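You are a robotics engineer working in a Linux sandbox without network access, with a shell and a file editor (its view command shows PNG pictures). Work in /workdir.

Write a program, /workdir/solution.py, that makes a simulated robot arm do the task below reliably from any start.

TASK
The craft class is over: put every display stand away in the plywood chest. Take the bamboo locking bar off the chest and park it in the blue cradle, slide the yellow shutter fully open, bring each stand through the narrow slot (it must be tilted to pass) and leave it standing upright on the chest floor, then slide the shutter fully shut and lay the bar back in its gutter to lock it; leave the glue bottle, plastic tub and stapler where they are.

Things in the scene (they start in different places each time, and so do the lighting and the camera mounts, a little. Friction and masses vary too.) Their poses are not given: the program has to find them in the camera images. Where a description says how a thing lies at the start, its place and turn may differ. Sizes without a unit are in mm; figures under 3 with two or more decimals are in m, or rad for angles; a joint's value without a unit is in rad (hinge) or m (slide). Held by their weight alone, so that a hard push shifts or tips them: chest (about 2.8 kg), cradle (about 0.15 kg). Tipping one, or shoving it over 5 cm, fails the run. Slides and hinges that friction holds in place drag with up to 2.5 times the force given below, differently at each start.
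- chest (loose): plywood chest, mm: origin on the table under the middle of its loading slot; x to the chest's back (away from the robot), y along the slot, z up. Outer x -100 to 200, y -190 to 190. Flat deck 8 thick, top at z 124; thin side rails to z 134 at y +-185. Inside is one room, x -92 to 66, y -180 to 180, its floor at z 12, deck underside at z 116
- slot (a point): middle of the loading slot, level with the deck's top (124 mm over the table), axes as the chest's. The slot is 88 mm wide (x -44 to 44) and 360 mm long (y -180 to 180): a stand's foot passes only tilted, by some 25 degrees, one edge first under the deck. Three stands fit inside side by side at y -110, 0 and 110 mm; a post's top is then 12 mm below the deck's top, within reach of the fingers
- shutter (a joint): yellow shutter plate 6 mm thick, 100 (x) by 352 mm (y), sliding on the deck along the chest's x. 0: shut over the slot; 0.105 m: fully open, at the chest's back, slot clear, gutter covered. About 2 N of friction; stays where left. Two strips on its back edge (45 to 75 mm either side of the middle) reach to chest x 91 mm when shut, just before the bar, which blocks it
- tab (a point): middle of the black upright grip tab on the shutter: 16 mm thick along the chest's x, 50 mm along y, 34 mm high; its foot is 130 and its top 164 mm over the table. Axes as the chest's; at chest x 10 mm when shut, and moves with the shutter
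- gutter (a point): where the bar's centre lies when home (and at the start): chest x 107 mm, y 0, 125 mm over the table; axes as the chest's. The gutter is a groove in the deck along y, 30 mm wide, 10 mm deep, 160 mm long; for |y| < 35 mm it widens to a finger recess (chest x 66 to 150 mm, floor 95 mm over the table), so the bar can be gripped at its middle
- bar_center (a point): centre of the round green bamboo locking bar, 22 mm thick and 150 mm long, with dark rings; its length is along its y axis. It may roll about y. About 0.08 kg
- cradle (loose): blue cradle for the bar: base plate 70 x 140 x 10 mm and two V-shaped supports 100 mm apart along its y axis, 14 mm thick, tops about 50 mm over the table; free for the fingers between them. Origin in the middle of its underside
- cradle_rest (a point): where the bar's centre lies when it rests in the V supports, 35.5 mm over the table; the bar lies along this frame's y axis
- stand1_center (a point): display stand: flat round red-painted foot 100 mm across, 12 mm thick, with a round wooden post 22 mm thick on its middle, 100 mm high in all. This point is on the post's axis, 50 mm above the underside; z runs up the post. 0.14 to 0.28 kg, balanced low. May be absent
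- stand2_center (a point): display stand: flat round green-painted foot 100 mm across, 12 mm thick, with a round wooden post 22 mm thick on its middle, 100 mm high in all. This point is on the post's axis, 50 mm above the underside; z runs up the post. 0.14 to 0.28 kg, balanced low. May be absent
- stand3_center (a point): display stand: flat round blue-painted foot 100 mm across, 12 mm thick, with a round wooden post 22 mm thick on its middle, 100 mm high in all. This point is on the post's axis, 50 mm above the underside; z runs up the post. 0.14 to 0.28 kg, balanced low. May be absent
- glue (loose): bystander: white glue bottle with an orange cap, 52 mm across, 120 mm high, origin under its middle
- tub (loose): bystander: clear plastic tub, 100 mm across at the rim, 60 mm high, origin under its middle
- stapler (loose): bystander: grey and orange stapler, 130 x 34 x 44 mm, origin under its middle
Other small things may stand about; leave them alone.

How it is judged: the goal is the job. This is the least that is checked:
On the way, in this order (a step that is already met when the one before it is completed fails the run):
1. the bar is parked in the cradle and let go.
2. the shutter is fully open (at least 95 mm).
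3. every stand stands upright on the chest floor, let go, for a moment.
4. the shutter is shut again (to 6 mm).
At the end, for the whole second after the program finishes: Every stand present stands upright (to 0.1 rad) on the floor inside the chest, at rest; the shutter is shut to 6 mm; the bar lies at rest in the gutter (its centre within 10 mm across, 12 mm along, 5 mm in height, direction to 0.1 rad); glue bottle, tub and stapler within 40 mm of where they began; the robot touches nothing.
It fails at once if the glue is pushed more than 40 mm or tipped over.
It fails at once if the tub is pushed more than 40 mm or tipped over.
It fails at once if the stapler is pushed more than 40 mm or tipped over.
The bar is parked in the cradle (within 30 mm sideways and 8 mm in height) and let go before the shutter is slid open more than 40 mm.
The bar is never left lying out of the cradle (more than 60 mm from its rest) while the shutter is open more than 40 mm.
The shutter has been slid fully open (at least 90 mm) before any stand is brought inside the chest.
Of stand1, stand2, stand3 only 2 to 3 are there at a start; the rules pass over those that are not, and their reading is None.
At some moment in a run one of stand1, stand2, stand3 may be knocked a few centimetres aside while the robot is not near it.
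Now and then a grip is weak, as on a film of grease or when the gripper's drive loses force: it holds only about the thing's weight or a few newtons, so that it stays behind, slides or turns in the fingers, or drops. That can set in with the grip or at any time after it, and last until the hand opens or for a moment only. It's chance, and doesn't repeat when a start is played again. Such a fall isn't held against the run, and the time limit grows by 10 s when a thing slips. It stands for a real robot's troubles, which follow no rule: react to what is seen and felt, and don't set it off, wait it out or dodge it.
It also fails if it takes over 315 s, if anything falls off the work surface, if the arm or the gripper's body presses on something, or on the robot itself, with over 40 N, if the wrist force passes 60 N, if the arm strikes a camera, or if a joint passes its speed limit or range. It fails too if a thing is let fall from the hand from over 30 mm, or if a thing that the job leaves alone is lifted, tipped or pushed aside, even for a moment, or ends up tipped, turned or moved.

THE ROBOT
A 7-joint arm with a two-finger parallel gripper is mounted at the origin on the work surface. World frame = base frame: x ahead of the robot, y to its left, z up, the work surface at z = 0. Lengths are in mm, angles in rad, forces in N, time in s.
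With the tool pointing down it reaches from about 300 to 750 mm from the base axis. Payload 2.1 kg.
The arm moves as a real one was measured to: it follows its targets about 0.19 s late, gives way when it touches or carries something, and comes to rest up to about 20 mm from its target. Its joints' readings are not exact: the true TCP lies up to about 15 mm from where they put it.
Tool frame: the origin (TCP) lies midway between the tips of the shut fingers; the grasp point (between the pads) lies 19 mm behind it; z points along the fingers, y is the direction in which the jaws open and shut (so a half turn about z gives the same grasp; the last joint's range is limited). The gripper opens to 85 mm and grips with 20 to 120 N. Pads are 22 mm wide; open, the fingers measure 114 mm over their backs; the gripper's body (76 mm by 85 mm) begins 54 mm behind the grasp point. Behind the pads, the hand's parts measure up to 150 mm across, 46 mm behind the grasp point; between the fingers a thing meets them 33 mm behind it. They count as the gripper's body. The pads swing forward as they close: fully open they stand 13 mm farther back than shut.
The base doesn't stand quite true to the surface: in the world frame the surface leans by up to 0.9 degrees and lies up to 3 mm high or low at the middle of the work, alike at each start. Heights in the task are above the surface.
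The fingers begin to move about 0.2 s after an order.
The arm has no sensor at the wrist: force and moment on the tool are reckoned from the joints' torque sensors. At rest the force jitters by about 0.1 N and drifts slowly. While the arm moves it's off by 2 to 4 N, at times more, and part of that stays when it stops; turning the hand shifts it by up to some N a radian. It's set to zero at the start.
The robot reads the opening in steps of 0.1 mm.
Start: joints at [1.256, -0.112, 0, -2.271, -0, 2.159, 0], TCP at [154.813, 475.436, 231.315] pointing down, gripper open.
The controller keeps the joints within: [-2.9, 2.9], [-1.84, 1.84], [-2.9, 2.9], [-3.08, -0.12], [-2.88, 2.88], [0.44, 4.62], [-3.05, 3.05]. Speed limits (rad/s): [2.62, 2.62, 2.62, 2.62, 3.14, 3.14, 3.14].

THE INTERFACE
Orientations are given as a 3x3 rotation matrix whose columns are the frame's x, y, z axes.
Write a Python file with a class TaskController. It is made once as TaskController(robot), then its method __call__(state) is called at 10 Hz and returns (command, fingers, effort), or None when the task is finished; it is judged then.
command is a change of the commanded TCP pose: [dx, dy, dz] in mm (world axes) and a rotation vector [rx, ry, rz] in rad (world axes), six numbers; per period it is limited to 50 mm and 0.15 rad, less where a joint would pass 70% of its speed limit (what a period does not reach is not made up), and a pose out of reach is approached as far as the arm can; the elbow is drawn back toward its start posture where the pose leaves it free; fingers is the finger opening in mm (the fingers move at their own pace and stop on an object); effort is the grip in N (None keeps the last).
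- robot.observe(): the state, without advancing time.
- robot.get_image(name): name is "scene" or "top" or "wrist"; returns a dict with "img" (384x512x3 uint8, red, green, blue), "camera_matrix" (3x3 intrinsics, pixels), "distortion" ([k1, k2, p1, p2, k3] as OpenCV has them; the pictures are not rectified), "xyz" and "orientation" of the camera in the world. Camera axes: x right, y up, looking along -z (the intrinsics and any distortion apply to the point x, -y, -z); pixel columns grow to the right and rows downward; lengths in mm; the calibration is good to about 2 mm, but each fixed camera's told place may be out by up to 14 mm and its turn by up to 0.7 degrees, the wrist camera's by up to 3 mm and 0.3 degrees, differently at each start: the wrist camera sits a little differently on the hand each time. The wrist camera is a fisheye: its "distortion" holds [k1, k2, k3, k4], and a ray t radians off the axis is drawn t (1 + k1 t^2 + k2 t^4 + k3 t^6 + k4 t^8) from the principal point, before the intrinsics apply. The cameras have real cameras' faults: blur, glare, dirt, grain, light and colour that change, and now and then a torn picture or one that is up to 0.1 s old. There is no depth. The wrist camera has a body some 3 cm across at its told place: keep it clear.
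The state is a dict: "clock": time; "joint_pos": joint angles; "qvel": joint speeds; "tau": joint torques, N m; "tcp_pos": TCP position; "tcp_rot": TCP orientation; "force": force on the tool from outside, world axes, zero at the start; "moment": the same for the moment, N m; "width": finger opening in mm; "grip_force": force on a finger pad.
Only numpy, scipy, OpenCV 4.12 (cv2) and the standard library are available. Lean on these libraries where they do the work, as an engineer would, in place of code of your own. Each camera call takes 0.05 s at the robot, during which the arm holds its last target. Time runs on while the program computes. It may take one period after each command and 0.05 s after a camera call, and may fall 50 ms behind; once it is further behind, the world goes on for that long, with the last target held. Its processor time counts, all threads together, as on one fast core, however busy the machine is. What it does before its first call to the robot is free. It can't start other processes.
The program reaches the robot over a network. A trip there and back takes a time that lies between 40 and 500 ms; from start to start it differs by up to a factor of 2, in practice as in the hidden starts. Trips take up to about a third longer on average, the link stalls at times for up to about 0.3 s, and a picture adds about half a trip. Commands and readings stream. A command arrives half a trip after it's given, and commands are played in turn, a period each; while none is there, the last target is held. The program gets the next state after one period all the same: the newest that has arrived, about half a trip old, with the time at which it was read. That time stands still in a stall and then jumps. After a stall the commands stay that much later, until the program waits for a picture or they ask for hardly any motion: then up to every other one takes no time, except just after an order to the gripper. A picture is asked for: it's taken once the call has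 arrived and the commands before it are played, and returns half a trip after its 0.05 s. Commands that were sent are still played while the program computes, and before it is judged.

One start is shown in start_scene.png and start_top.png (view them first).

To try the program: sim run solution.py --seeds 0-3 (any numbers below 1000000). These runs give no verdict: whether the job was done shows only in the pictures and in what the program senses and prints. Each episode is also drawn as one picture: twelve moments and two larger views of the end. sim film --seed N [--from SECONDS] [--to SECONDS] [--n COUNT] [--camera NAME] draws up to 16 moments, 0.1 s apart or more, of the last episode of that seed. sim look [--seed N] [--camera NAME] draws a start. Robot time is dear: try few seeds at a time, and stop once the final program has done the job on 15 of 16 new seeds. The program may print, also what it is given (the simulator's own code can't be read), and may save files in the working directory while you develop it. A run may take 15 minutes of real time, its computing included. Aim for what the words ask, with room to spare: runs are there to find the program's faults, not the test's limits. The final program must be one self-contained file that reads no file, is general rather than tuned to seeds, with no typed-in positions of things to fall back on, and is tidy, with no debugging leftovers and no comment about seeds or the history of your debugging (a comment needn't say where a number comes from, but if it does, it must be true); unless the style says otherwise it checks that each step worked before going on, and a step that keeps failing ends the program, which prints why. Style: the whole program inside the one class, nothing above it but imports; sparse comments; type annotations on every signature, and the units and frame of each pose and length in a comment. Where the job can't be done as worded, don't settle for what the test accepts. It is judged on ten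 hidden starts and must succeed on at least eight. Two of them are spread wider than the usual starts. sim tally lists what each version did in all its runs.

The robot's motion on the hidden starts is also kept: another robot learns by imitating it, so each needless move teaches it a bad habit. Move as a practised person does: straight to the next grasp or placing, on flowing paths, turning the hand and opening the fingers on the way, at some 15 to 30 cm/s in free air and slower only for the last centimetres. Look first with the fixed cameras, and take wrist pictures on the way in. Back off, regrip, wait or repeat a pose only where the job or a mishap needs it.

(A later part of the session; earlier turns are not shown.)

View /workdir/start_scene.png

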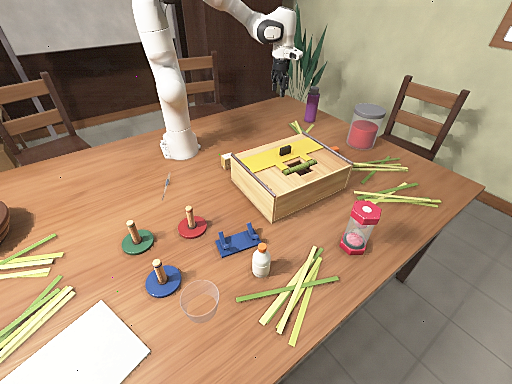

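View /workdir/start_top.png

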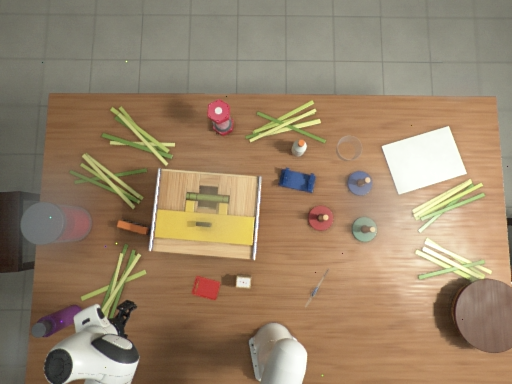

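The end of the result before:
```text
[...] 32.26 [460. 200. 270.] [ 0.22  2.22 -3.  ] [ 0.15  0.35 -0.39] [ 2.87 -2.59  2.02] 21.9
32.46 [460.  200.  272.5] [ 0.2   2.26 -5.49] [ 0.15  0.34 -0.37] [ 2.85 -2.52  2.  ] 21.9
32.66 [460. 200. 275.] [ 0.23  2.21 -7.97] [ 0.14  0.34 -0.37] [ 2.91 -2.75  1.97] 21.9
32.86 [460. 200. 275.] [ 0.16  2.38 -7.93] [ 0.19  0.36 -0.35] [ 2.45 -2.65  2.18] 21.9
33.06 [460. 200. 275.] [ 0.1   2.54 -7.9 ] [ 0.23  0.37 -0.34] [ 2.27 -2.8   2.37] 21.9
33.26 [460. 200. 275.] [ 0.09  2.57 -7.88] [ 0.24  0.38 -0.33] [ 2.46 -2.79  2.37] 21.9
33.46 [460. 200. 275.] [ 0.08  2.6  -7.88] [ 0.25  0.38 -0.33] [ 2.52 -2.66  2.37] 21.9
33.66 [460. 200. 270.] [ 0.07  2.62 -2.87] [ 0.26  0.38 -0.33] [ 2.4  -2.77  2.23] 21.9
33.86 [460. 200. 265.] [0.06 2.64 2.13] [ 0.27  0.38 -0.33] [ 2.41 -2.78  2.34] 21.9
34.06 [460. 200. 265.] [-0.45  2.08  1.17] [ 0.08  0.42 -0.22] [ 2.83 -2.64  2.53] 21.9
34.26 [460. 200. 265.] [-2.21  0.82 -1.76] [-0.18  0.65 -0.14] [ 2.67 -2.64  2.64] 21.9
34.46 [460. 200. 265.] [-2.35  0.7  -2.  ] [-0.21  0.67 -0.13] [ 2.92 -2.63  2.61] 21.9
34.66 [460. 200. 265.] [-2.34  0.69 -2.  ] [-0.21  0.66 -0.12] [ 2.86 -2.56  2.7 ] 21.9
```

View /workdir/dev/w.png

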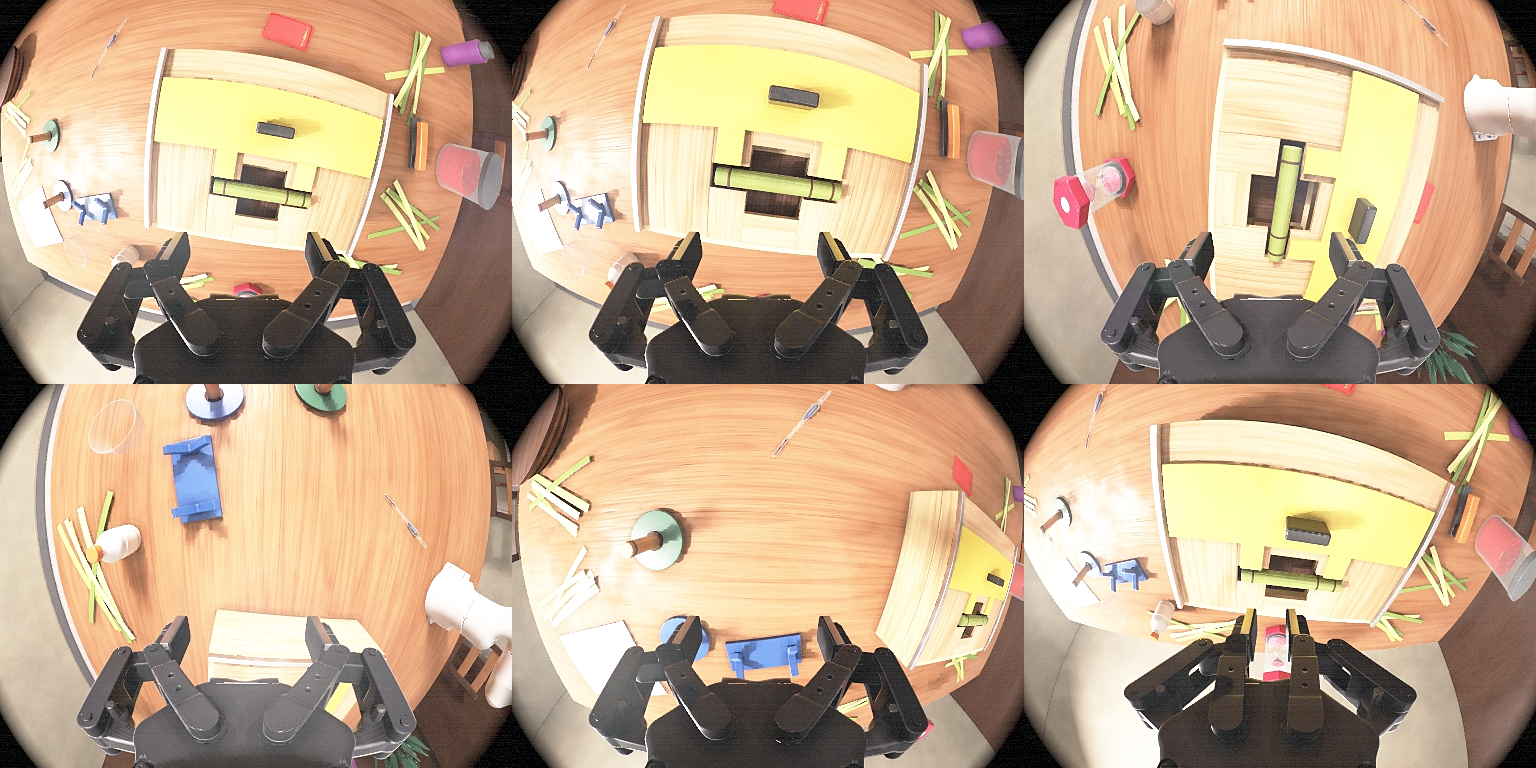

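```bash
cd /workdir; mkdir -p dev/starts; cat > dev/snap.py <<'E'
import pickle, hashlib
class TaskController:
    def __init__(s, robot): s.r=robot
    def __call__(s, st):
        d={n:s.r.get_image(n) for n in ['top','scene','wrist']}; d['st']=s.r.observe()
        h=hashlib.md5(d['top']['xyz'].tobytes()).hexdigest()[:6]
        pickle.dump(d,open(f'/workdir/dev/starts/{h}.pkl','wb')); print(h,d['st']['clock'])
E
time sim run dev/snap.py --seeds 0-23 > dev/snap.log; grep -A3 '^seed.*ran' dev/snap.log | grep -v -e peaks -e printed -e '--' | paste - - 
cat > dev/a2.py <<'E'
import pickle,numpy as np,cv2
log,pics=pickle.load(open('dev/probe_0.pkl','rb'))
def proj(d,P):
    c=(P-d['xyz'])@d['orientation']*[1,-1,-1];K=d['camera_matrix'];k=d['distortion']
    r=np.hypot(c[...,0],c[...,1]);t=np.arctan2(r,c[...,2]);t2=t*t
    s=t*(1+t2*(k[0]+t2*(k[1]+t2*(k[2]+t2*k[3]))))/r
    return np.stack([K[0,0]*c[...,0]*s+K[0,2],K[1,1]*c[...,1]*s+K[1,2]],-1).astype('f4')
W=[d for n,d,o,st in pics if n=='wrist']
out=[]
for d in W[2:4]:
    X,Y=np.meshgrid(np.arange(700,300,-.6),np.arange(450,-10,-.6),indexing='ij')
    out.append(cv2.remap(d['img'][...,::-1],proj(d,np.stack([X,Y,X*0+124],-1)),None,cv2.INTER_CUBIC))
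a=np.hstack(out)
b=np.hstack([cv2.resize(W[4]['img'][20:170,120:270,::-1],(767,767),interpolation=cv2.INTER_CUBIC),cv2.resize(W[5]['img'][200:350,180:330,::-1],(767,767),interpolation=cv2.INTER_CUBIC)])
cv2.imwrite('dev/w.png',np.vstack([a,b]))
E
python3 dev/a2.py
```

View /workdir/dev/w.png

```text
seed 0: ran (1.74 s)	    95a402 0.4083
seed 1: ran (1.67 s)	    9f92a7 0.35
seed 2: ran (1.81 s)	    1728e8 0.4667
seed 3: ran (1.88 s, 0.07 s of it while the program computed)	    2013c2 0.5417
seed 4: ran (1.77 s, 0.08 s of it while the program computed)	    f5ebf2 0.3583
seed 5: ran (1.8 s)	    2559ca 0.4583
seed 6: ran (1.73 s)	    9cc79a 0.4
seed 7: ran (1.81 s)	    eef8f9 0.4667
seed 8: ran (1.73 s)	    5fc443 0.4
seed 9: ran (1.71 s)	    a6fb21 0.3833
seed 10: ran (1.79 s)	    7ae0c2 0.4583
seed 11: ran (1.72 s)	    7492e8 0.4
seed 12: ran (1.75 s)	    dbb607 0.4167
seed 13: ran (1.67 s)	    2ece0c 0.3417
seed 14: ran (1.7 s)	    c54545 0.375
seed 15: ran (1.68 s)	    f15e25 0.3583
seed 16: ran (1.7 s)	    8a0f47 0.375
seed 17: ran (1.77 s)	    afab4b 0.4333
seed 18: ran (1.82 s)	    72f1a8 0.475
seed 19: ran (1.68 s)	    899108 0.3583
seed 20: ran (1.7 s)	    1ee1b3 0.375
seed 21: ran (1.77 s)	    935e70 0.4417
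seed 22: ran (1.66 s)	    247ea4 0.3333
seed 23: ran (1.67 s)	    fa673b 0.3417

real	0m53.627s
user	0m0.048s
sys	0m0.016s
```

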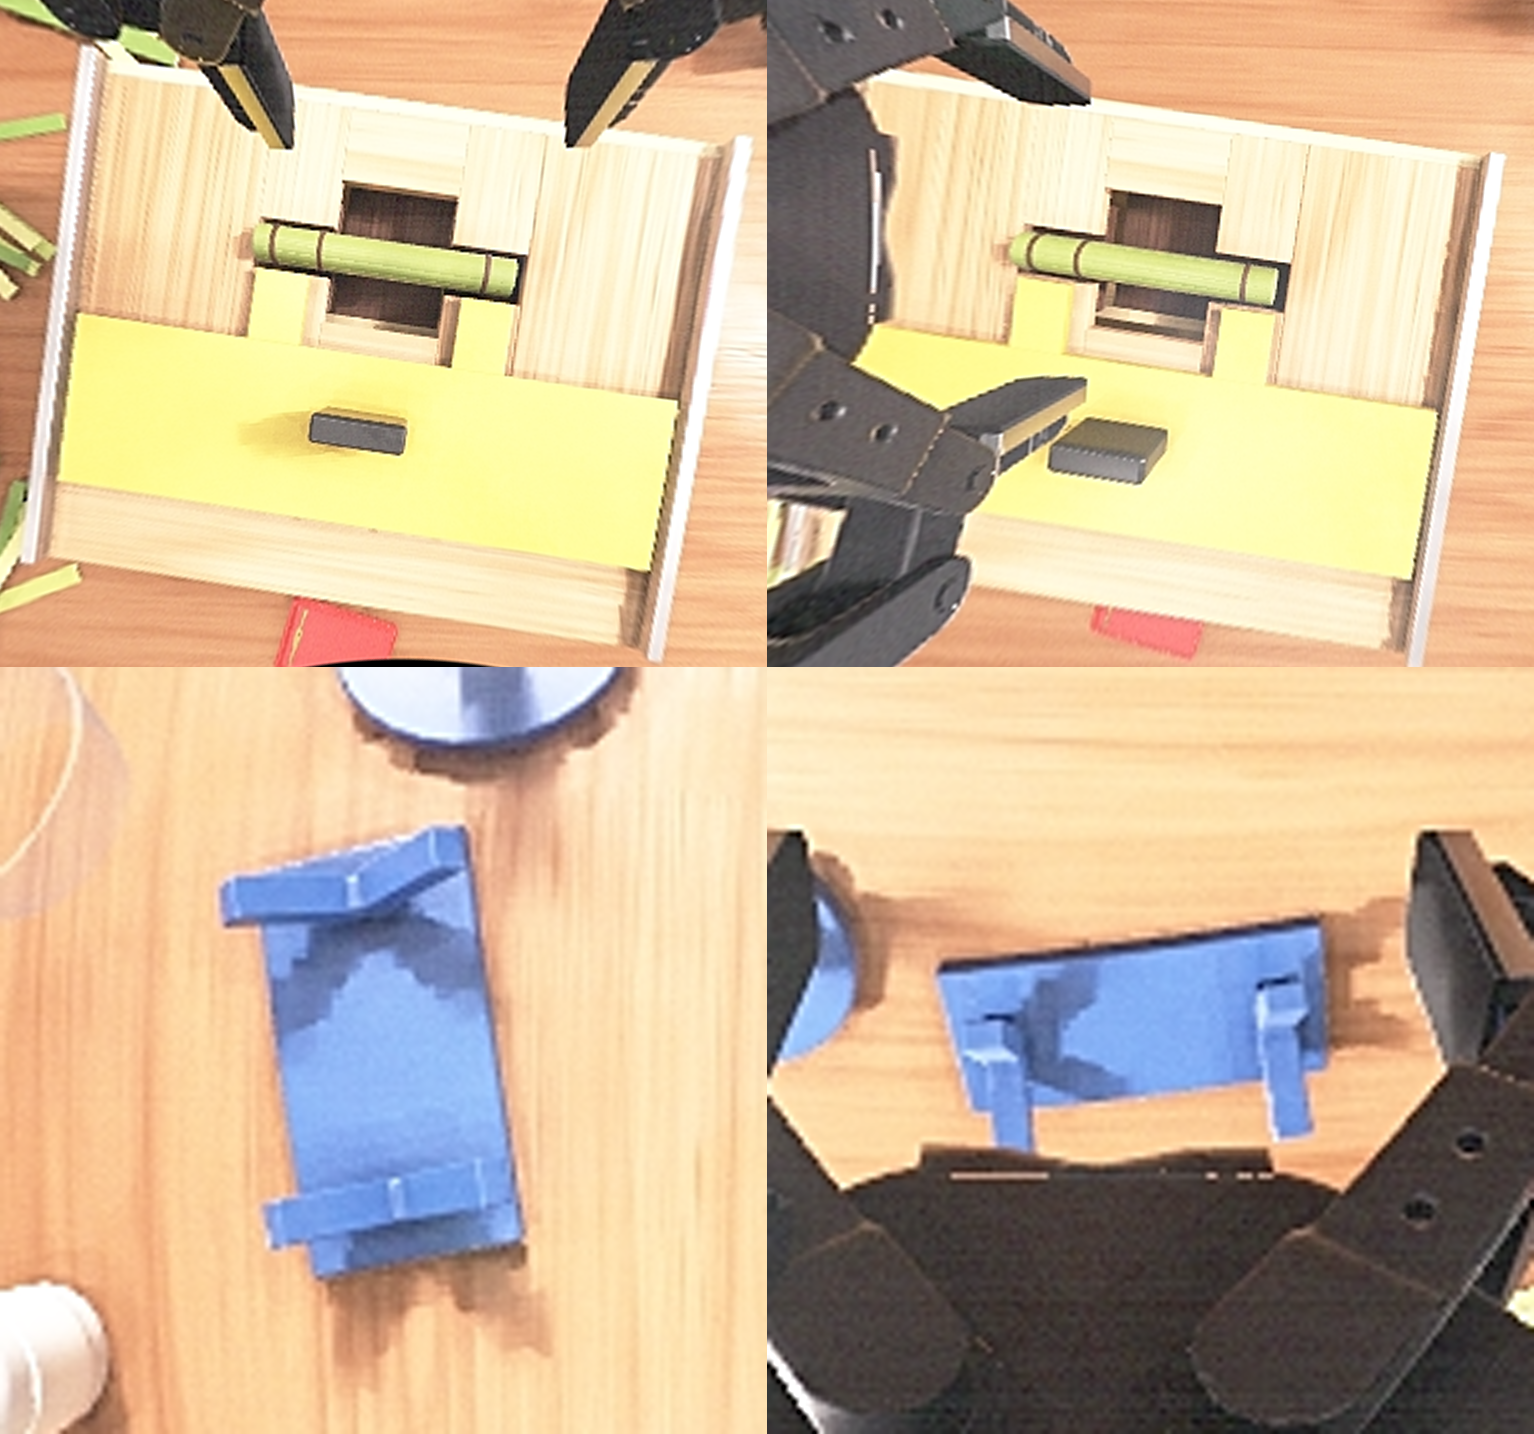

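```bash
cd /workdir; python3 - <<'E'
import re,os
t=open('dev/snap.log').read()
for s,h in re.findall(r'seed (\d+): ran.*?printed:\s+(\w{6})',t,re.S): os.rename(f'dev/starts/{h}.pkl',f'dev/starts/{s}.pkl')
E
cat > dev/arm.py <<'E'
import pickle,numpy as np,sys
from scipy.spatial.transform import Rotation as Ro
from scipy.optimize import least_squares
np.set_printoptions(precision=3,suppress=True,linewidth=200)
A=[0,0,0,82.5,-82.5,0,88];D=[333,0,316,0,384,0,107];AL=np.array([0,-1,1,1,-1,1,1])*np.pi/2
def fk(q):
    T=np.eye(4);Z=[];O=[]
    for a,d,al,t in zip(A,D,AL,q):
        ca,sa,c,s=np.cos(al),np.sin(al),np.cos(t),np.sin(t)
        T=T@np.array([[c,-s,0,a],[s*ca,c*ca,-sa,-d*sa],[s*sa,c*sa,ca,d*ca],[0,0,0,1]]);Z.append(T[:3,2]);O.append(T[:3,3])
    return T,np.array(Z),np.array(O)
def jac(q,p):
    T,Z,O=fk(q);return np.vstack([np.cross(Z,p-O).T/1000,Z.T])
if __name__=='__main__':
    log,pics=pickle.load(open('dev/probe_0.pkl','rb'))
    for st,p,R in log[::60]:
        T,_,_=fk(st['joint_pos']);print(T[:3,:3].T@(st['tcp_pos']-T[:3,3]),Ro.from_matrix(T[:3,:3].T@st['tcp_rot']).as_rotvec(),st['joint_pos'])
    # static errors and holding torques
    for i,(st,p,R) in enumerate(log):
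        if i>3 and np.abs(st['qvel']).max()<.012 and np.allclose(p,log[i-4][1]) and np.allclose(R,log[i-4][2]) and (i+1==len(log) or not(np.allclose(p,log[i+1][1]) and np.allclose(R,log[i+1][2]))):
            J=jac(st['joint_pos'],st['tcp_pos']);e=np.r_[(p-st['tcp_pos'])/1000,Ro.from_matrix(R@st['tcp_rot'].T).as_rotvec()]
            k=[0,1,3,4,5,6];dq=np.linalg.solve(J[:,k],e)
            print('%.1f'%st['clock'],e[:3]*1000,dq*1000, 'dir',np.sign(np.round(st['joint_pos']-log[i-12][0]['joint_pos'],3)))
E
python3 dev/arm.py
```

```text
[ -0.   -0.  173.4] [ 0. -0.  0.] [ 1.256 -0.108  0.    -2.275 -0.     2.159  0.   ]
[ -0.   -0.  173.4] [ 0. -0.  0.] [ 0.459  0.156 -0.115 -1.95  -0.003  2.093  0.356]
[  0.   -0.  173.4] [0. 0. 0.] [ 0.159  0.11  -0.099 -2.024 -0.003  2.106 -1.496]
[  0.   -0.  173.4] [0. 0. 0.] [-0.386  0.014 -0.11  -2.216  0.009  2.208 -0.514]
[ -0.   -0.  173.4] [ 0. -0.  0.] [ 0.182 -0.401  0.281 -2.607 -0.178  2.602  0.592]
[ -0.   -0.  173.4] [ 0. -0.  0.] [ 0.309 -0.388  0.177 -2.601 -0.265  2.602  0.682]
11.3 [6.155 1.175 2.628] [ -0.989   8.217  15.881  -1.945   2.223 -12.31 ] dir [ 0.  0.  0.  0.  0.  0. -1.]
31.2 [2.781 0.337 2.907] [-1.569  3.033  9.053 -4.212 -3.288  8.879] dir [ 1.  0. -1.  0. -1.  0.  1.]
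32.4 [-0.188 -2.297  2.997] [ -3.732 -11.218  -4.892   1.924   0.452 -12.82 ] dir [ 1.  0. -1. -1. -1.  0.  1.]
33.6 [-0.072 -2.609  7.874] [ -2.706 -18.585   2.101   5.78  -14.17  -17.322] dir [ 1.  0. -1.  0.  0.  0.  0.]
34.8 [ 2.341 -0.689  2.   ] [-4.948 -2.958 -3.501 -3.828 13.696 -1.381] dir [ 1.  0.  0. -1. -1.  0.  0.]
```

```bash
cd /workdir; cat > dev/ins.py <<'E'
# best clearance of foot/post/fingers against the slot, in the chest's xz plane
import numpy as np
def rect(x0,x1,z0,z1,n=60):
    t=np.linspace(0,1,n)[:,None];c=np.array([[x0,z0],[x1,z0],[x1,z1],[x0,z1],[x0,z0]],float)
    return np.vstack([c[i]+(c[i+1]-c[i])*t for i in range(4)])
body=np.vstack([rect(-50,50,0,12),rect(-11,11,12,100),rect(-14,14,66,115),rect(-20,20,105,140),rect(-38,38,139,200)])
obs=[(-100,-44,116,124),(44,200,116,124),(55,155,124,130),(107,123,130,164),(-100,-92,0,124),(66,200,0,116)]
def clr(x,z,th):
    t=np.radians(th);c,s=np.cos(t),np.sin(t)
    P=np.c_[x+c*body[:,0]-s*body[:,1],z+s*body[:,0]+c*body[:,1]];m=99
    for x0,x1,z0,z1 in obs:
        d=np.c_[np.maximum(x0-P[:,0],P[:,0]-x1),np.maximum(z0-P[:,1],P[:,1]-z1)]
        m=min(m,(np.linalg.norm(np.maximum(d,0),axis=1)+np.minimum(d.max(1),0)).min())
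    return m
if __name__=='__main__':
  for z in range(160,20,-8):
    print(z,end=': ')
    for th in (0,10,15,20,25,30,35,40):
        r=[(clr(x,z,th),x) for x in range(-35,30)];b=max(r);print('%d:(%4.1f @%3d)'%(th,*b),end=' ')
    print()
E
python3 dev/ins.py
```

```text
160: 0:(36.0 @-15) 10:(33.1 @ 24) 15:(32.4 @ 27) 20:(32.2 @ 29) 25:(31.4 @ 29) 30:(31.2 @ 29) 35:(30.4 @ 29) 40:(30.0 @ 29) 
152: 0:(28.0 @-13) 10:(26.9 @ 24) 15:(28.1 @ 28) 20:(28.2 @ 29) 25:(28.0 @ 29) 30:(27.2 @ 29) 35:(26.8 @ 29) 40:(27.5 @ 29) 
144: 0:(20.0 @-10) 10:(19.5 @ 22) 15:(21.3 @ 25) 20:(22.7 @ 27) 25:(23.7 @ 28) 30:(24.3 @ 29) 35:(25.0 @ 29) 40:(25.6 @ 28) 
136: 0:(12.0 @ -6) 10:(12.4 @ 18) 15:(14.9 @ 20) 20:(16.6 @ 23) 25:(18.1 @ 25) 30:(19.7 @ 25) 35:(20.7 @ 25) 40:(22.0 @ 24) 
128: 0:( 4.0 @  1) 10:( 5.5 @ 12) 15:( 8.2 @ 16) 20:(10.8 @ 18) 25:(13.0 @ 20) 30:(15.0 @ 21) 35:(17.0 @ 20) 40:(19.4 @ 18) 
120: 0:(-4.0 @ 29) 10:(-1.2 @  7) 15:( 2.1 @ 10) 20:( 5.2 @ 12) 25:( 8.7 @ 13) 30:(12.5 @ 12) 35:(15.7 @ 10) 40:(19.0 @  9) 
112: 0:(-3.9 @ 19) 10:(-0.9 @ -5) 15:( 1.8 @ -6) 20:( 5.2 @ -4) 25:( 9.0 @ -3) 30:(12.5 @ -2) 35:(15.9 @ -1) 40:(17.2 @  3) 
104: 0:( 0.0 @ 16) 10:( 5.6 @-11) 15:( 7.7 @-12) 20:( 9.9 @-13) 25:( 9.8 @-11) 30:(10.0 @ -8) 35:(10.6 @ -3) 40:(11.4 @  2) 
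96: 0:( 8.0 @  8) 10:(11.7 @-16) 15:(10.7 @-14) 20:( 9.5 @-12) 25:( 8.0 @-10) 30:( 7.1 @ -7) 35:( 6.1 @ -3) 40:( 5.6 @  2) 
88: 0:(16.0 @  0) 10:(12.4 @-13) 15:(10.6 @-12) 20:( 9.4 @ -9) 25:( 7.3 @ -7) 30:( 5.6 @ -4) 35:( 3.6 @ -1) 40:( 1.9 @  3) 
80: 0:(24.0 @ -8) 10:(16.2 @ -8) 15:(12.9 @ -7) 20:( 9.8 @ -5) 25:( 7.6 @ -3) 30:( 5.2 @  1) 35:( 2.0 @  5) 40:(-0.5 @ 10) 
72: 0:(24.0 @ -8) 10:(19.0 @ -3) 15:(16.5 @  1) 20:(14.0 @  5) 25:(11.7 @  9) 30:( 8.6 @ 14) 35:( 5.5 @ 19) 40:( 2.7 @ 25) 
64: 0:(23.0 @ -7) 10:(17.8 @ -1) 15:(14.9 @  2) 20:(12.5 @  6) 25:( 9.7 @ 11) 30:( 7.1 @ 15) 35:( 4.0 @ 21) 40:( 1.1 @ 26) 
56: 0:(23.0 @ -7) 10:(16.8 @  0) 15:(13.8 @  3) 20:(11.0 @  8) 25:( 8.0 @ 12) 30:( 4.8 @ 17) 35:( 1.9 @ 23) 40:(-1.3 @ 29) 
48: 0:(23.0 @ -7) 10:(16.1 @  0) 15:(12.7 @  5) 20:( 9.8 @  9) 25:( 6.4 @ 14) 30:( 2.7 @ 20) 35:(-1.5 @ 26) 40:(-3.8 @-34) 
40: 0:(23.0 @ -7) 10:(15.7 @  1) 15:(11.7 @  6) 20:( 7.8 @ 11) 25:( 2.7 @ 17) 30:(-2.1 @ 24) 35:(-3.9 @ 28) 40:(-3.9 @-15) 
32: 0:(22.0 @ -6) 10:(12.8 @  4) 15:( 7.8 @  9) 20:( 4.0 @ 15) 25:(-0.3 @ 21) 30:(-3.9 @ 26) 35:(-3.9 @ 28) 40:(-3.9 @-24) 
24: 0:(20.0 @ -4) 10:(10.9 @  5) 15:( 6.7 @ 11) 20:( 2.2 @ 16) 25:(-1.8 @ 22) 30:(-3.8 @ 26) 35:(-3.9 @ 28) 40:(-3.9 @ 28)
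```

```bash
cd /workdir; cat > solution.py <<'E'
from collections import deque
from itertools import product
from types import SimpleNamespace
from typing import Any, Callable, Generator, Optional, Sequence

import cv2
import numpy as np
from scipy.ndimage import map_coordinates, maximum_filter
from scipy.optimize import least_squares
from scipy.spatial.transform import Rotation


class TaskController:
    """Unlocks the chest, stows the stands through its slot and locks it again.

    Lengths are in mm, angles in rad, forces in N, times in s. A pose is a 4x4 matrix, in the
    world frame as the joints read it unless noted. A hand pose is the TCP's (x, y, z, yaw, lean)
    in that frame: yaw 0 has the jaws along y, and a lean tips the wrist toward the tool's -x.
    """

    PERIOD = 0.1
    TRIES = 4
    FAST, NEAR, SLOW = 270.0, 130.0, 55.0  # mm/s
    TURN_RATE = 1.1  # rad/s

    TRAVEL = 105.0  # the shutter's, along the chest's x
    GUTTER = (107.0, 0.0, 125.0)  # bar's centre, chest frame
    REST = (0.0, 0.0, 35.5)  # bar's centre, cradle frame
    BAR_DEPTH = 11.0  # fingertips below the bar's centre
    POST_GRIP = 66.0  # fingertips above a stand's underside
    BERTHS = (114.0, 0.0, -114.0)  # chest y
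    # Middle of a stand's underside on its way through the slot: chest x, chest z, lean.
    PASSAGE = ((24, 156, 0.55), (22, 133, 0.55), (11, 120, 0.55), (-2, 112, 0.52),
               (-12, 104, 0.40), (-16, 96, 0.23), (-13, 86, 0.09), (-8, 72, 0.0))

    # Directions in Lab colour space along which a thing stands out from its surroundings.
    YELLOW, LIME = (0.15, -0.6, 0.8), (0.0, -0.95, 0.3)
    RED, GREEN, BLUE = (0.0, 0.8, -0.6), (0.0, -0.85, -0.5), (0.0, 0.0, -1.0)

    def __init__(self, robot: Any) -> None:
        cv2.setNumThreads(1)
        self.robot = robot
        self.steps = self._job()
        self.state: dict = {}
        self.opening, self.effort = 85.0, 40.0
        self.holding = False
        self.shutter = 0.0

    def __call__(self, state: dict) -> Optional[tuple]:
        self.state = state
        try:
            return next(self.steps, None)
        except RuntimeError as reason:
            print(f"Stopped at {state['clock']:.1f} s: {reason}")
            return None

    # Geometry

    @staticmethod
    def _pose(xyz: Sequence[float], yaw: float = 0.0, pitch: float = 0.0) -> np.ndarray:
        pose = np.eye(4)
        pose[:3, :3] = Rotation.from_euler("ZY", [yaw, pitch]).as_matrix()
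        pose[:3, 3] = xyz
        return pose

    @staticmethod
    def _apply(pose: np.ndarray, points: Any) -> np.ndarray:
        return np.asarray(points, float) @ pose[:3, :3].T + pose[:3, 3]

    @staticmethod
    def _yaw(pose: np.ndarray) -> float:
        return float(np.arctan2(-pose[0, 1], pose[1, 1]))

    @staticmethod
    def _box(x: Sequence[float], y: Sequence[float], z: Sequence[float]) -> np.ndarray:
        return np.array(list(product(x, y, z)), float)

    @staticmethod
    def _drum(radius: float, z: Sequence[float]) -> np.ndarray:
        angles = np.linspace(0, 2 * np.pi, 36, endpoint=False)
        return np.array([(radius * np.cos(a), radius * np.sin(a), h) for h in z for a in angles])

    # Models: convex solids in the thing's own frame, far ones first, each with its tone along the
    # model's colour direction and whether it moves with the shutter. The main outline is at `level`.

    def _chest_model(self, shutter: float, with_bar: bool = False) -> SimpleNamespace:
        box, x = self._box, shutter
        solids = [(box((-100, 200), (-190, 190), (0, 124)), 0.3, False),
                  (box((-44, 44), (-180, 180), (124,)), -0.5, False),
                  (box((66, 150), (-35, 35), (124,)), -0.5, False),
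                  (box((92, 122), (-80, 80), (124,)), -0.5, False)]
        solids += [(box((-100, 200), (s * 182, s * 190), (124, 134)), -0.2, False) for s in (-1, 1)]
        solids += [(box((x + 50, x + 91), (s * 45, s * 75), (124, 130)), 1.0, True) for s in (-1, 1)]
        solids += [(box((x - 50, x + 50), (-176, 176), (124, 130)), 1.0, True),
                   (box((x + 2, x + 18), (-25, 25), (130, 164)), -0.5, True)]
        if with_bar:
            solids.append((self._bar_model().solids[0][0] + self.GUTTER, 0.8, False))
        return SimpleNamespace(solids=solids, colour=self.YELLOW, level=128.0)

    def _cradle_model(self) -> SimpleNamespace:
        arm = self._box((-9, 43), (-7, 7), (-9, 0))
        solids = [(self._box((-35, 35), (-70, 70), (0, 10)), 1.0, False)]
        solids += [(self._apply(self._pose((0, y, 20), yaw, -np.pi / 4), arm), 1.0, False)
                   for y in (-50, 50) for yaw in (0, np.pi)]
        return SimpleNamespace(solids=solids, colour=self.BLUE, level=10.0)

    def _bar_model(self) -> SimpleNamespace:
        solids = [(self._drum(11, (-75, 75))[:, [0, 2, 1]], 1.0, False)]
        return SimpleNamespace(solids=solids, colour=self.LIME, level=0.0)

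    def _stand_model(self, colour: Sequence[float], post: bool = True) -> SimpleNamespace:
        solids = [(self._drum(50, (0, 12)), 1.0, False), (self._drum(11, (12, 100)), 0.0, False)]
        return SimpleNamespace(solids=solids[:1 + post], colour=colour, level=12.0)

    # Vision

    def _picture(self, name: str) -> SimpleNamespace:
        shot = self.robot.get_image(name)
        camera = np.eye(4)
        camera[:3, :3], camera[:3, 3] = shot["orientation"] * [1, -1, -1], shot["xyz"]
        lab = cv2.cvtColor(shot["img"].astype(np.float32) / 255, cv2.COLOR_RGB2Lab)
        view = SimpleNamespace(lab=lab, camera=camera, matrix=shot["camera_matrix"], hidden=[],
                               distortion=np.asarray(shot["distortion"]), fisheye=name == "wrist")
        if view.fisheye:
            state = self.robot.observe()
            view.tool = np.eye(4)
            view.tool[:3, :3], view.tool[:3, 3] = state["tcp_rot"], state["tcp_pos"]
            view.hidden = [self._apply(view.tool, part) for part in self._hand_parts(state["width"])]
        return view

    def _hand_parts(self, width: float) -> list:
        """Convex hulls around the gripper, in the tool frame."""
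        y, tip = width / 2, -13 * (width / 85) ** 2.5
        parts = [self._box((-41, 41), (-45, 45), (-100, -70))]
        for side in (-1, 1):
            knuckle = self._box((-21, 21), (side * (y - 2), side * (y + 36)), (tip - 42, tip - 60))
            parts += [self._box((-14, 14), (side * (y - 2), side * (y + 17)), (tip + 3, tip - 45)),
                      np.vstack([knuckle, self._box((-21, 21), (side * 5, side * 72), (-90,))])]
        return parts

    def _rectify(self, view: SimpleNamespace, frame: np.ndarray, level: float,
                 low: np.ndarray, high: np.ndarray, scale: float) -> SimpleNamespace:
        """Redraws the picture square-on to the plane z = level of `frame`, over x, y from low to
        high in that frame, at `scale` mm a pixel."""
        to_frame = np.linalg.inv(frame)
        eye = self._apply(to_frame, view.camera[:3, 3])
        focal = (eye[2] - level) / scale
        size = tuple(int(n) for n in np.ceil((high - low) / scale))
        centre = np.array([eye[0] - low[0], high[1] - eye[1]]) / scale
        matrix = np.array([[focal, 0, centre[0]], [0, focal, centre[1]], [0, 0, 1]])
        turn = np.diag([1.0, -1, -1]) @ to_frame[:3, :3] @ view.camera[:3, :3]
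        lens = cv2.fisheye if view.fisheye else cv2
        u, v = lens.initUndistortRectifyMap(view.matrix, view.distortion, turn, matrix, size, cv2.CV_32FC1)

        def project(points: np.ndarray) -> np.ndarray:
            depth = np.maximum(eye[2] - points[:, 2:], 5.0)
            return (points[:, :2] - eye[:2]) * [focal, -focal] / depth + centre

        rows, columns = view.lab.shape[:2]
        seen = ((u > 2) & (u < columns - 3) & (v > 2) & (v < rows - 3)).astype(np.uint8)
        for part in view.hidden:
            self._fill(seen, project(self._apply(to_frame, part)), 0)
        lab = cv2.remap(view.lab, u, v, cv2.INTER_LINEAR, borderMode=cv2.BORDER_REPLICATE)
        return SimpleNamespace(lab=cv2.GaussianBlur(lab, (0, 0), 0.8), seen=seen, project=project, scale=scale)

    @staticmethod
    def _fill(canvas: np.ndarray, pixels: np.ndarray, value: float) -> np.ndarray:
        hull = cv2.convexHull(pixels.astype(np.float32), returnPoints=False).ravel()
        cv2.fillConvexPoly(canvas, np.round(pixels[hull] * 16).astype(np.int32), value, shift=4)
        return hull

    @staticmethod
    def _edge_field(image: np.ndarray, colour: Sequence[float], floor: float) -> np.ndarray:
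        """Four channels: the direction in which `colour` rises, and the doubled angle of any edge."""
        gx, gy = (cv2.Sobel(image, cv2.CV_32F, *order, scale=0.125) for order in ((1, 0), (0, 1)))
        colour, weight = np.float32(colour), np.float32([0.4, 1, 1])
        cx, cy = gx @ colour, gy @ colour
        xx, yy, xy = (gx * gx) @ weight, (gy * gy) @ weight, (gx * gy) @ weight
        rise, power = cx * cx + cy * cy, xx + yy
        rise = np.sqrt(rise + 9 * np.median(rise[::3, ::3]) + floor ** 2)
        power = 1.5 * (power + 4 * np.median(power[::3, ::3]) + floor ** 2)
        return cv2.merge([cx / rise, cy / rise, (xx - yy) / power, 2 * xy / power])

    def _match(self, flat: SimpleNamespace, field: np.ndarray, model: SimpleNamespace,
               pose: np.ndarray) -> tuple:
        """Scores every shift of the model from `pose` (in the rectified frame). Returns the scores
        and the shift in mm that belongs to the first of them."""
        outlines = [flat.project(self._apply(pose, solid[0])) for solid in model.solids]
        corner = np.floor(np.vstack(outlines).min(0)) - 4
        columns, rows = (np.vstack(outlines).max(0) - corner + 5).astype(int)
        tones = np.zeros((rows, columns), np.float32)
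        for outline, solid in zip(outlines, model.solids):
            self._fill(tones, outline - corner, solid[1])
        tones = cv2.GaussianBlur(tones, (0, 0), 0.8)
        template = self._edge_field(cv2.merge([tones * 0, tones, tones * 0]), (0, 1, 0), 0.15)
        if rows > field.shape[0] or columns > field.shape[1]:
            return np.zeros((1, 1)), np.zeros(2)
        scores = cv2.matchTemplate(field, template, cv2.TM_CCORR) / np.sum(template ** 2)
        return scores, corner * [-flat.scale, flat.scale]

    def _window(self, view: SimpleNamespace, model: SimpleNamespace, guess: np.ndarray,
                margin: float, scale: float, turns: Sequence[float] = (0.0,)) -> SimpleNamespace:
        eye = self._apply(np.linalg.inv(guess), view.camera[:3, 3])
        points = np.vstack([solid[0] for solid in model.solids])
        points = np.vstack([self._apply(self._pose((0, 0, 0), turn), points) for turn in turns]) - eye
        points = eye[:2] + points[:, :2] * (model.level - eye[2]) / np.minimum(points[:, 2:], -40)
        margin += 6 * scale
        return self._rectify(view, guess, model.level, points.min(0) - margin, points.max(0) + margin, scale)

    def _search(self, view: SimpleNamespace, model: SimpleNamespace, guess: np.ndarray, reach: float,
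                scale: float, turns: Sequence[float] = (0.0,), lifts: Sequence[float] = (0.0,)) -> tuple:
        """Best pose and its score within `reach` of the guess, over the given turns and lifts."""
        flat = self._window(view, model, guess, reach + 1.5 * max(lifts), scale, turns)
        field = self._edge_field(flat.lab, model.colour, 1.0) * flat.seen[..., None]
        best, best_score = guess, 0.0
        for turn, lift in product(turns, lifts):
            scores, first = self._match(flat, field, model, self._pose((0, 0, lift), turn))
            x = first[0] + scale * np.arange(scores.shape[1])
            y = first[1] - scale * np.arange(scores.shape[0])
            scores = scores * (np.hypot(x, y[:, None]) <= reach)
            _, score, _, (column, row) = cv2.minMaxLoc(scores)
            if score > best_score:
                best, best_score = guess @ self._pose((x[column], y[row], lift), turn), score
        return best, best_score

    def _outline(self, flat: SimpleNamespace, model: SimpleNamespace, pose: np.ndarray, slide: float) -> tuple:
        """Points on the model's visible outlines (model frame), their outward image normals, the
        sign of the tone step across them, and whether they move with the shutter."""
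        tones = np.zeros(flat.seen.shape, np.float32)
        owner = np.zeros_like(tones)
        parts = []
        for index, (corners, tone, slides) in enumerate(model.solids, 1):
            pixels = flat.project(self._apply(pose, corners + [slide * slides, 0, 0]))
            self._fill(tones, pixels, tone)
            hull = self._fill(owner, pixels, index)
            hull = np.append(hull, hull[0])
            run = np.append(0, np.cumsum(np.linalg.norm(np.diff(pixels[hull], axis=0), axis=1)))
            at = np.arange(1.0, run[-1], max(3.0, run[-1] / 120))
            points = np.column_stack([np.interp(at, run, c) for c in corners[hull].T])
            along = np.diff(pixels[hull], axis=0)[np.searchsorted(run, at) - 1]
            normals = along[:, ::-1] * [1, -1] / np.linalg.norm(along, axis=1, keepdims=True)
            parts.append((points, normals, np.full(len(at), index), np.full(len(at), slides)))
        points, normals, index, slides = (np.concatenate(part) for part in zip(*parts))
        pixels = flat.project(self._apply(pose, points + np.outer(slides, [slide, 0, 0])))
        inner, outer = (pixels - 2 * normals).T[::-1], (pixels + 2 * normals).T[::-1]
        step = map_coordinates(tones, inner, order=0) - map_coordinates(tones, outer, order=0)
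        keep = (map_coordinates(owner, inner, order=0) == index) & (map_coordinates(owner, outer, order=0) < index)
        keep &= (step != 0) & (map_coordinates(flat.seen, inner, order=0) * map_coordinates(flat.seen, outer, order=0) > 0)
        return points[keep], normals[keep], np.sign(step[keep]), slides[keep]

    def _refine(self, view: SimpleNamespace, model: SimpleNamespace, guess: np.ndarray,
                spread: Sequence[float], scale: float = 1.0) -> SimpleNamespace:
        """Fits the model's outlines to the picture's edges. `spread` is how far the guess may be out
        in its own frame: shift, rotation vector, shutter travel. `support` is the share that fits."""
        flat = self._window(view, model, guess, 16.0, scale)
        spread = np.asarray(spread, float)
        free = np.diag(spread)[:, spread > 0]
        unknowns, support = np.zeros(free.shape[1]), 0.0

        def unpack(values: np.ndarray) -> tuple:
            change, pose = free @ values, np.eye(4)
            pose[:3, :3] = Rotation.from_rotvec(change[3:6]).as_matrix()
            pose[:3, 3] = change[:3] + (np.eye(3) - pose[:3, :3])[:, 2] * model.level
            return pose, change[6]

        def place(values: np.ndarray) -> np.ndarray:
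            pose, slide = unpack(values)
            return flat.project(self._apply(pose, points + np.outer(slides, [slide, 0, 0])))

        def misfit(values: np.ndarray) -> np.ndarray:
            return np.append(np.sum((place(values) - edges) * normals, axis=1) * weights, values)

        for span in (7, 4, 3):
            points, normals, signs, slides = self._outline(flat, model, *unpack(unknowns))
            if len(points) < 20:
                support = 0.0
                break
            pixels, offsets = place(unknowns), np.arange(-span - 1, span + 1.1, 0.5)
            probes = pixels[:, None] + offsets[:, None] * normals[:, None]
            sideways = normals[:, None, ::-1] * [1, -1]
            profile = np.mean([cv2.remap(flat.lab, np.float32(probes + k * sideways), None, cv2.INTER_LINEAR)
                               for k in (-1.5, 0, 1.5)], axis=0)
            fall = (profile[:, :-4] - profile[:, 4:]) / 2
            tinted = fall @ model.colour * signs[:, None]
            strength = np.maximum(tinted + 0.5 * np.sqrt(fall ** 2 @ [0.4, 1, 1]), 0)
            offsets = offsets[2:-2]
            peak = np.argmax(strength * np.exp(-0.5 * (offsets / span) ** 2), axis=1)
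            near = strength ** 3 * (np.abs(np.arange(len(offsets)) - peak[:, None]) <= 2) + 1e-9
            edges = pixels + normals * (near @ offsets / near.sum(1))[:, None]
            contrast = strength[np.arange(len(peak)), peak]
            weights = contrast / (contrast + 3.0)
            unknowns = least_squares(misfit, unknowns, loss="cauchy", f_scale=0.7, max_nfev=8).x
            gaps = np.abs(np.sum((place(unknowns) - edges) * normals, axis=1))
            support = float(np.mean((gaps < 1.3) & (contrast > 2.0)))
        pose, slide = unpack(unknowns)
        return SimpleNamespace(pose=guess @ pose, slide=slide, support=support)

    def _job(self) -> Generator:
        yield
E
cat > dev/lib.py <<'E'
import sys,pickle,time,numpy as np,cv2
sys.path.insert(0,'/workdir')
from solution import TaskController as TC
np.set_printoptions(precision=1,suppress=True,linewidth=200)
class Fake:
    def get_image(s,n): return s.d[n]
    def observe(s): return s.d['st']
def view(c,name,d,st=None):
    c.robot=Fake();c.robot.d={name:d,'st':st};v=c._picture(name);v.img=d['img'];return v
def pix(v,P):
    Q=(P-v.camera[:3,3])@v.camera[:3,:3];f=cv2.fisheye if v.fisheye else cv2
    return f.projectPoints(Q[None].astype(float),np.zeros(3),np.zeros(3),v.matrix,v.distortion)[0].reshape(-1,2)
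def draw(c,v,model,pose,im,z=1,slide=0,col=(255,0,255)):
    flat=c._window(v,model,pose,16.,1. if v.fisheye else 2.)
    p,n,s,sl=c._outline(flat,model,np.eye(4),slide)
    if len(p)==0: return
    for u in pix(v,c._apply(pose,p+np.outer(sl,[slide,0,0]))):
        cv2.circle(im,tuple(np.round(((u+.5)*z-.5)*16).astype(int)),8,col,-1,cv2.LINE_AA,4)
def big(v,z): return cv2.resize(np.ascontiguousarray(v.img[...,::-1]),None,fx=z,fy=z,interpolation=cv2.INTER_CUBIC)
def tile(ims,n):
    ims=list(ims)
    while len(ims)%n: ims.append(ims[0]*0)
    return np.vstack([np.hstack(ims[i:i+n]) for i in range(0,len(ims),n)])
def ps(T):
    from scipy.spatial.transform import Rotation as R
    return '%s %s'%(T[:3,3],R.from_matrix(T[:3,:3]).as_euler('ZYX',degrees=True))
E
cat > dev/t1.py <<'E'
from lib import *
c=TC(None)
log,pics=pickle.load(open('/workdir/dev/probe_0.pkl','rb'))
V=[view(c,n,d,o) for n,d,o,_ in pics]
for v in V[:2]:
    t=time.time();p,s=c._search(v,c._chest_model(0,True),c._pose((500,100,0)),330,5,np.arange(-.6,.61,.06));print(ps(p),s,time.time()-t)
g=p;ims=[]
for i in (3,4,5,8):
    v=V[i];m=c._chest_model(0,True);t=time.time()
    p,s=c._search(v,m,g,40,3,(-.04,0,.04),(-14,-7,0,7,14));t1=time.time()
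    f=c._refine(v,m,p,[5,5,5,.015,.015,.03,3]);print(ps(p),'%.2f'%s,ps(f.pose),'%.1f %.2f'%(f.slide,f.support),t1-t,time.time()-t1)
    im=big(v,2);draw(c,v,m,f.pose,im,2,f.slide);ims.append(im)
for i in (6,7):
    v=V[i];im=big(v,2)
    for m,g,tu in ((c._cradle_model(),c._pose((620,-220,0)),np.arange(-.5,.5,.08)),(c._stand_model(c.GREEN),c._pose((440,-440,0)),(0,))):
        t=time.time();p,s=c._search(v,m,g,90,2,tu);t1=time.time()
        f=c._refine(v,m,p,[5,5,8,0,0,.05,0]);print(ps(p),'%.2f'%s,ps(f.pose),'%.1f %.2f'%(f.slide,f.support),t1-t,time.time()-t1)
        draw(c,v,m,f.pose,im,2)
    ims.append(im)
cv2.imwrite('/workdir/dev/w.png',tile([ims[k] for k in (1,2,4,5)],2))
E
cd dev; OMP_NUM_THREADS=1 python3 t1.py
```

View /workdir/dev/w.png

```text
[430. 235.   0.] [-6.9  0.   0. ] 1.169148325920105 0.9300868511199951
[400. 245.   0.] [-6.9  0.   0. ] 0.8364536762237549 1.148012399673462
[438.  234.4   0. ] [-9.2  0.   0. ] 0.91 [442.3 228.1   2.1] [-8.6 -1.7 -0.9] -0.1 0.85 0.5433964729309082 0.08007407188415527
[438.  234.4   0. ] [-9.2  0.   0. ] 0.95 [440.2 229.6   0.6] [-8.4 -1.8 -0.9] 0.1 0.87 0.5627131462097168 0.06279397010803223
[428.7 232.5  -7. ] [-9.2  0.   0. ] 0.61 [437.  230.5   0.3] [-8.5 -1.7 -0.7] -0.2 0.79 0.4704558849334717 0.05469846725463867
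[438.  234.4   7. ] [-6.9  0.   0. ] 0.94 [437.9 236.1   7.5] [-8.  -1.6  0.2] 0.3 0.80 0.4783143997192383 0.06053733825683594
[ 640. -232.    0.] [8. 0. 0.] 1.22 [ 636.4 -230.9   10.9] [7.4 0.  0. ] 0.0 0.99 0.39629173278808594 0.023715972900390625
[ 414. -418.    0.] [0. 0. 0.] 0.64 [ 414.1 -419.9    0.2] [0. 0. 0.] 0.0 0.84 0.031093358993530273 0.021086454391479492
[ 542. -176.    0.] [-1.1  0.   0. ] 0.11 [ 539.2 -174.4   -1.7] [-0.9  0.   0. ] 0.0 0.18 0.4306192398071289 0.028280973434448242
[ 424. -426.    0.] [0. 0. 0.] 1.05 [ 424.6 -424.7    6.3] [0.1 0.  0. ] 0.0 1.00 0.03750896453857422 0.024451255798339844
```

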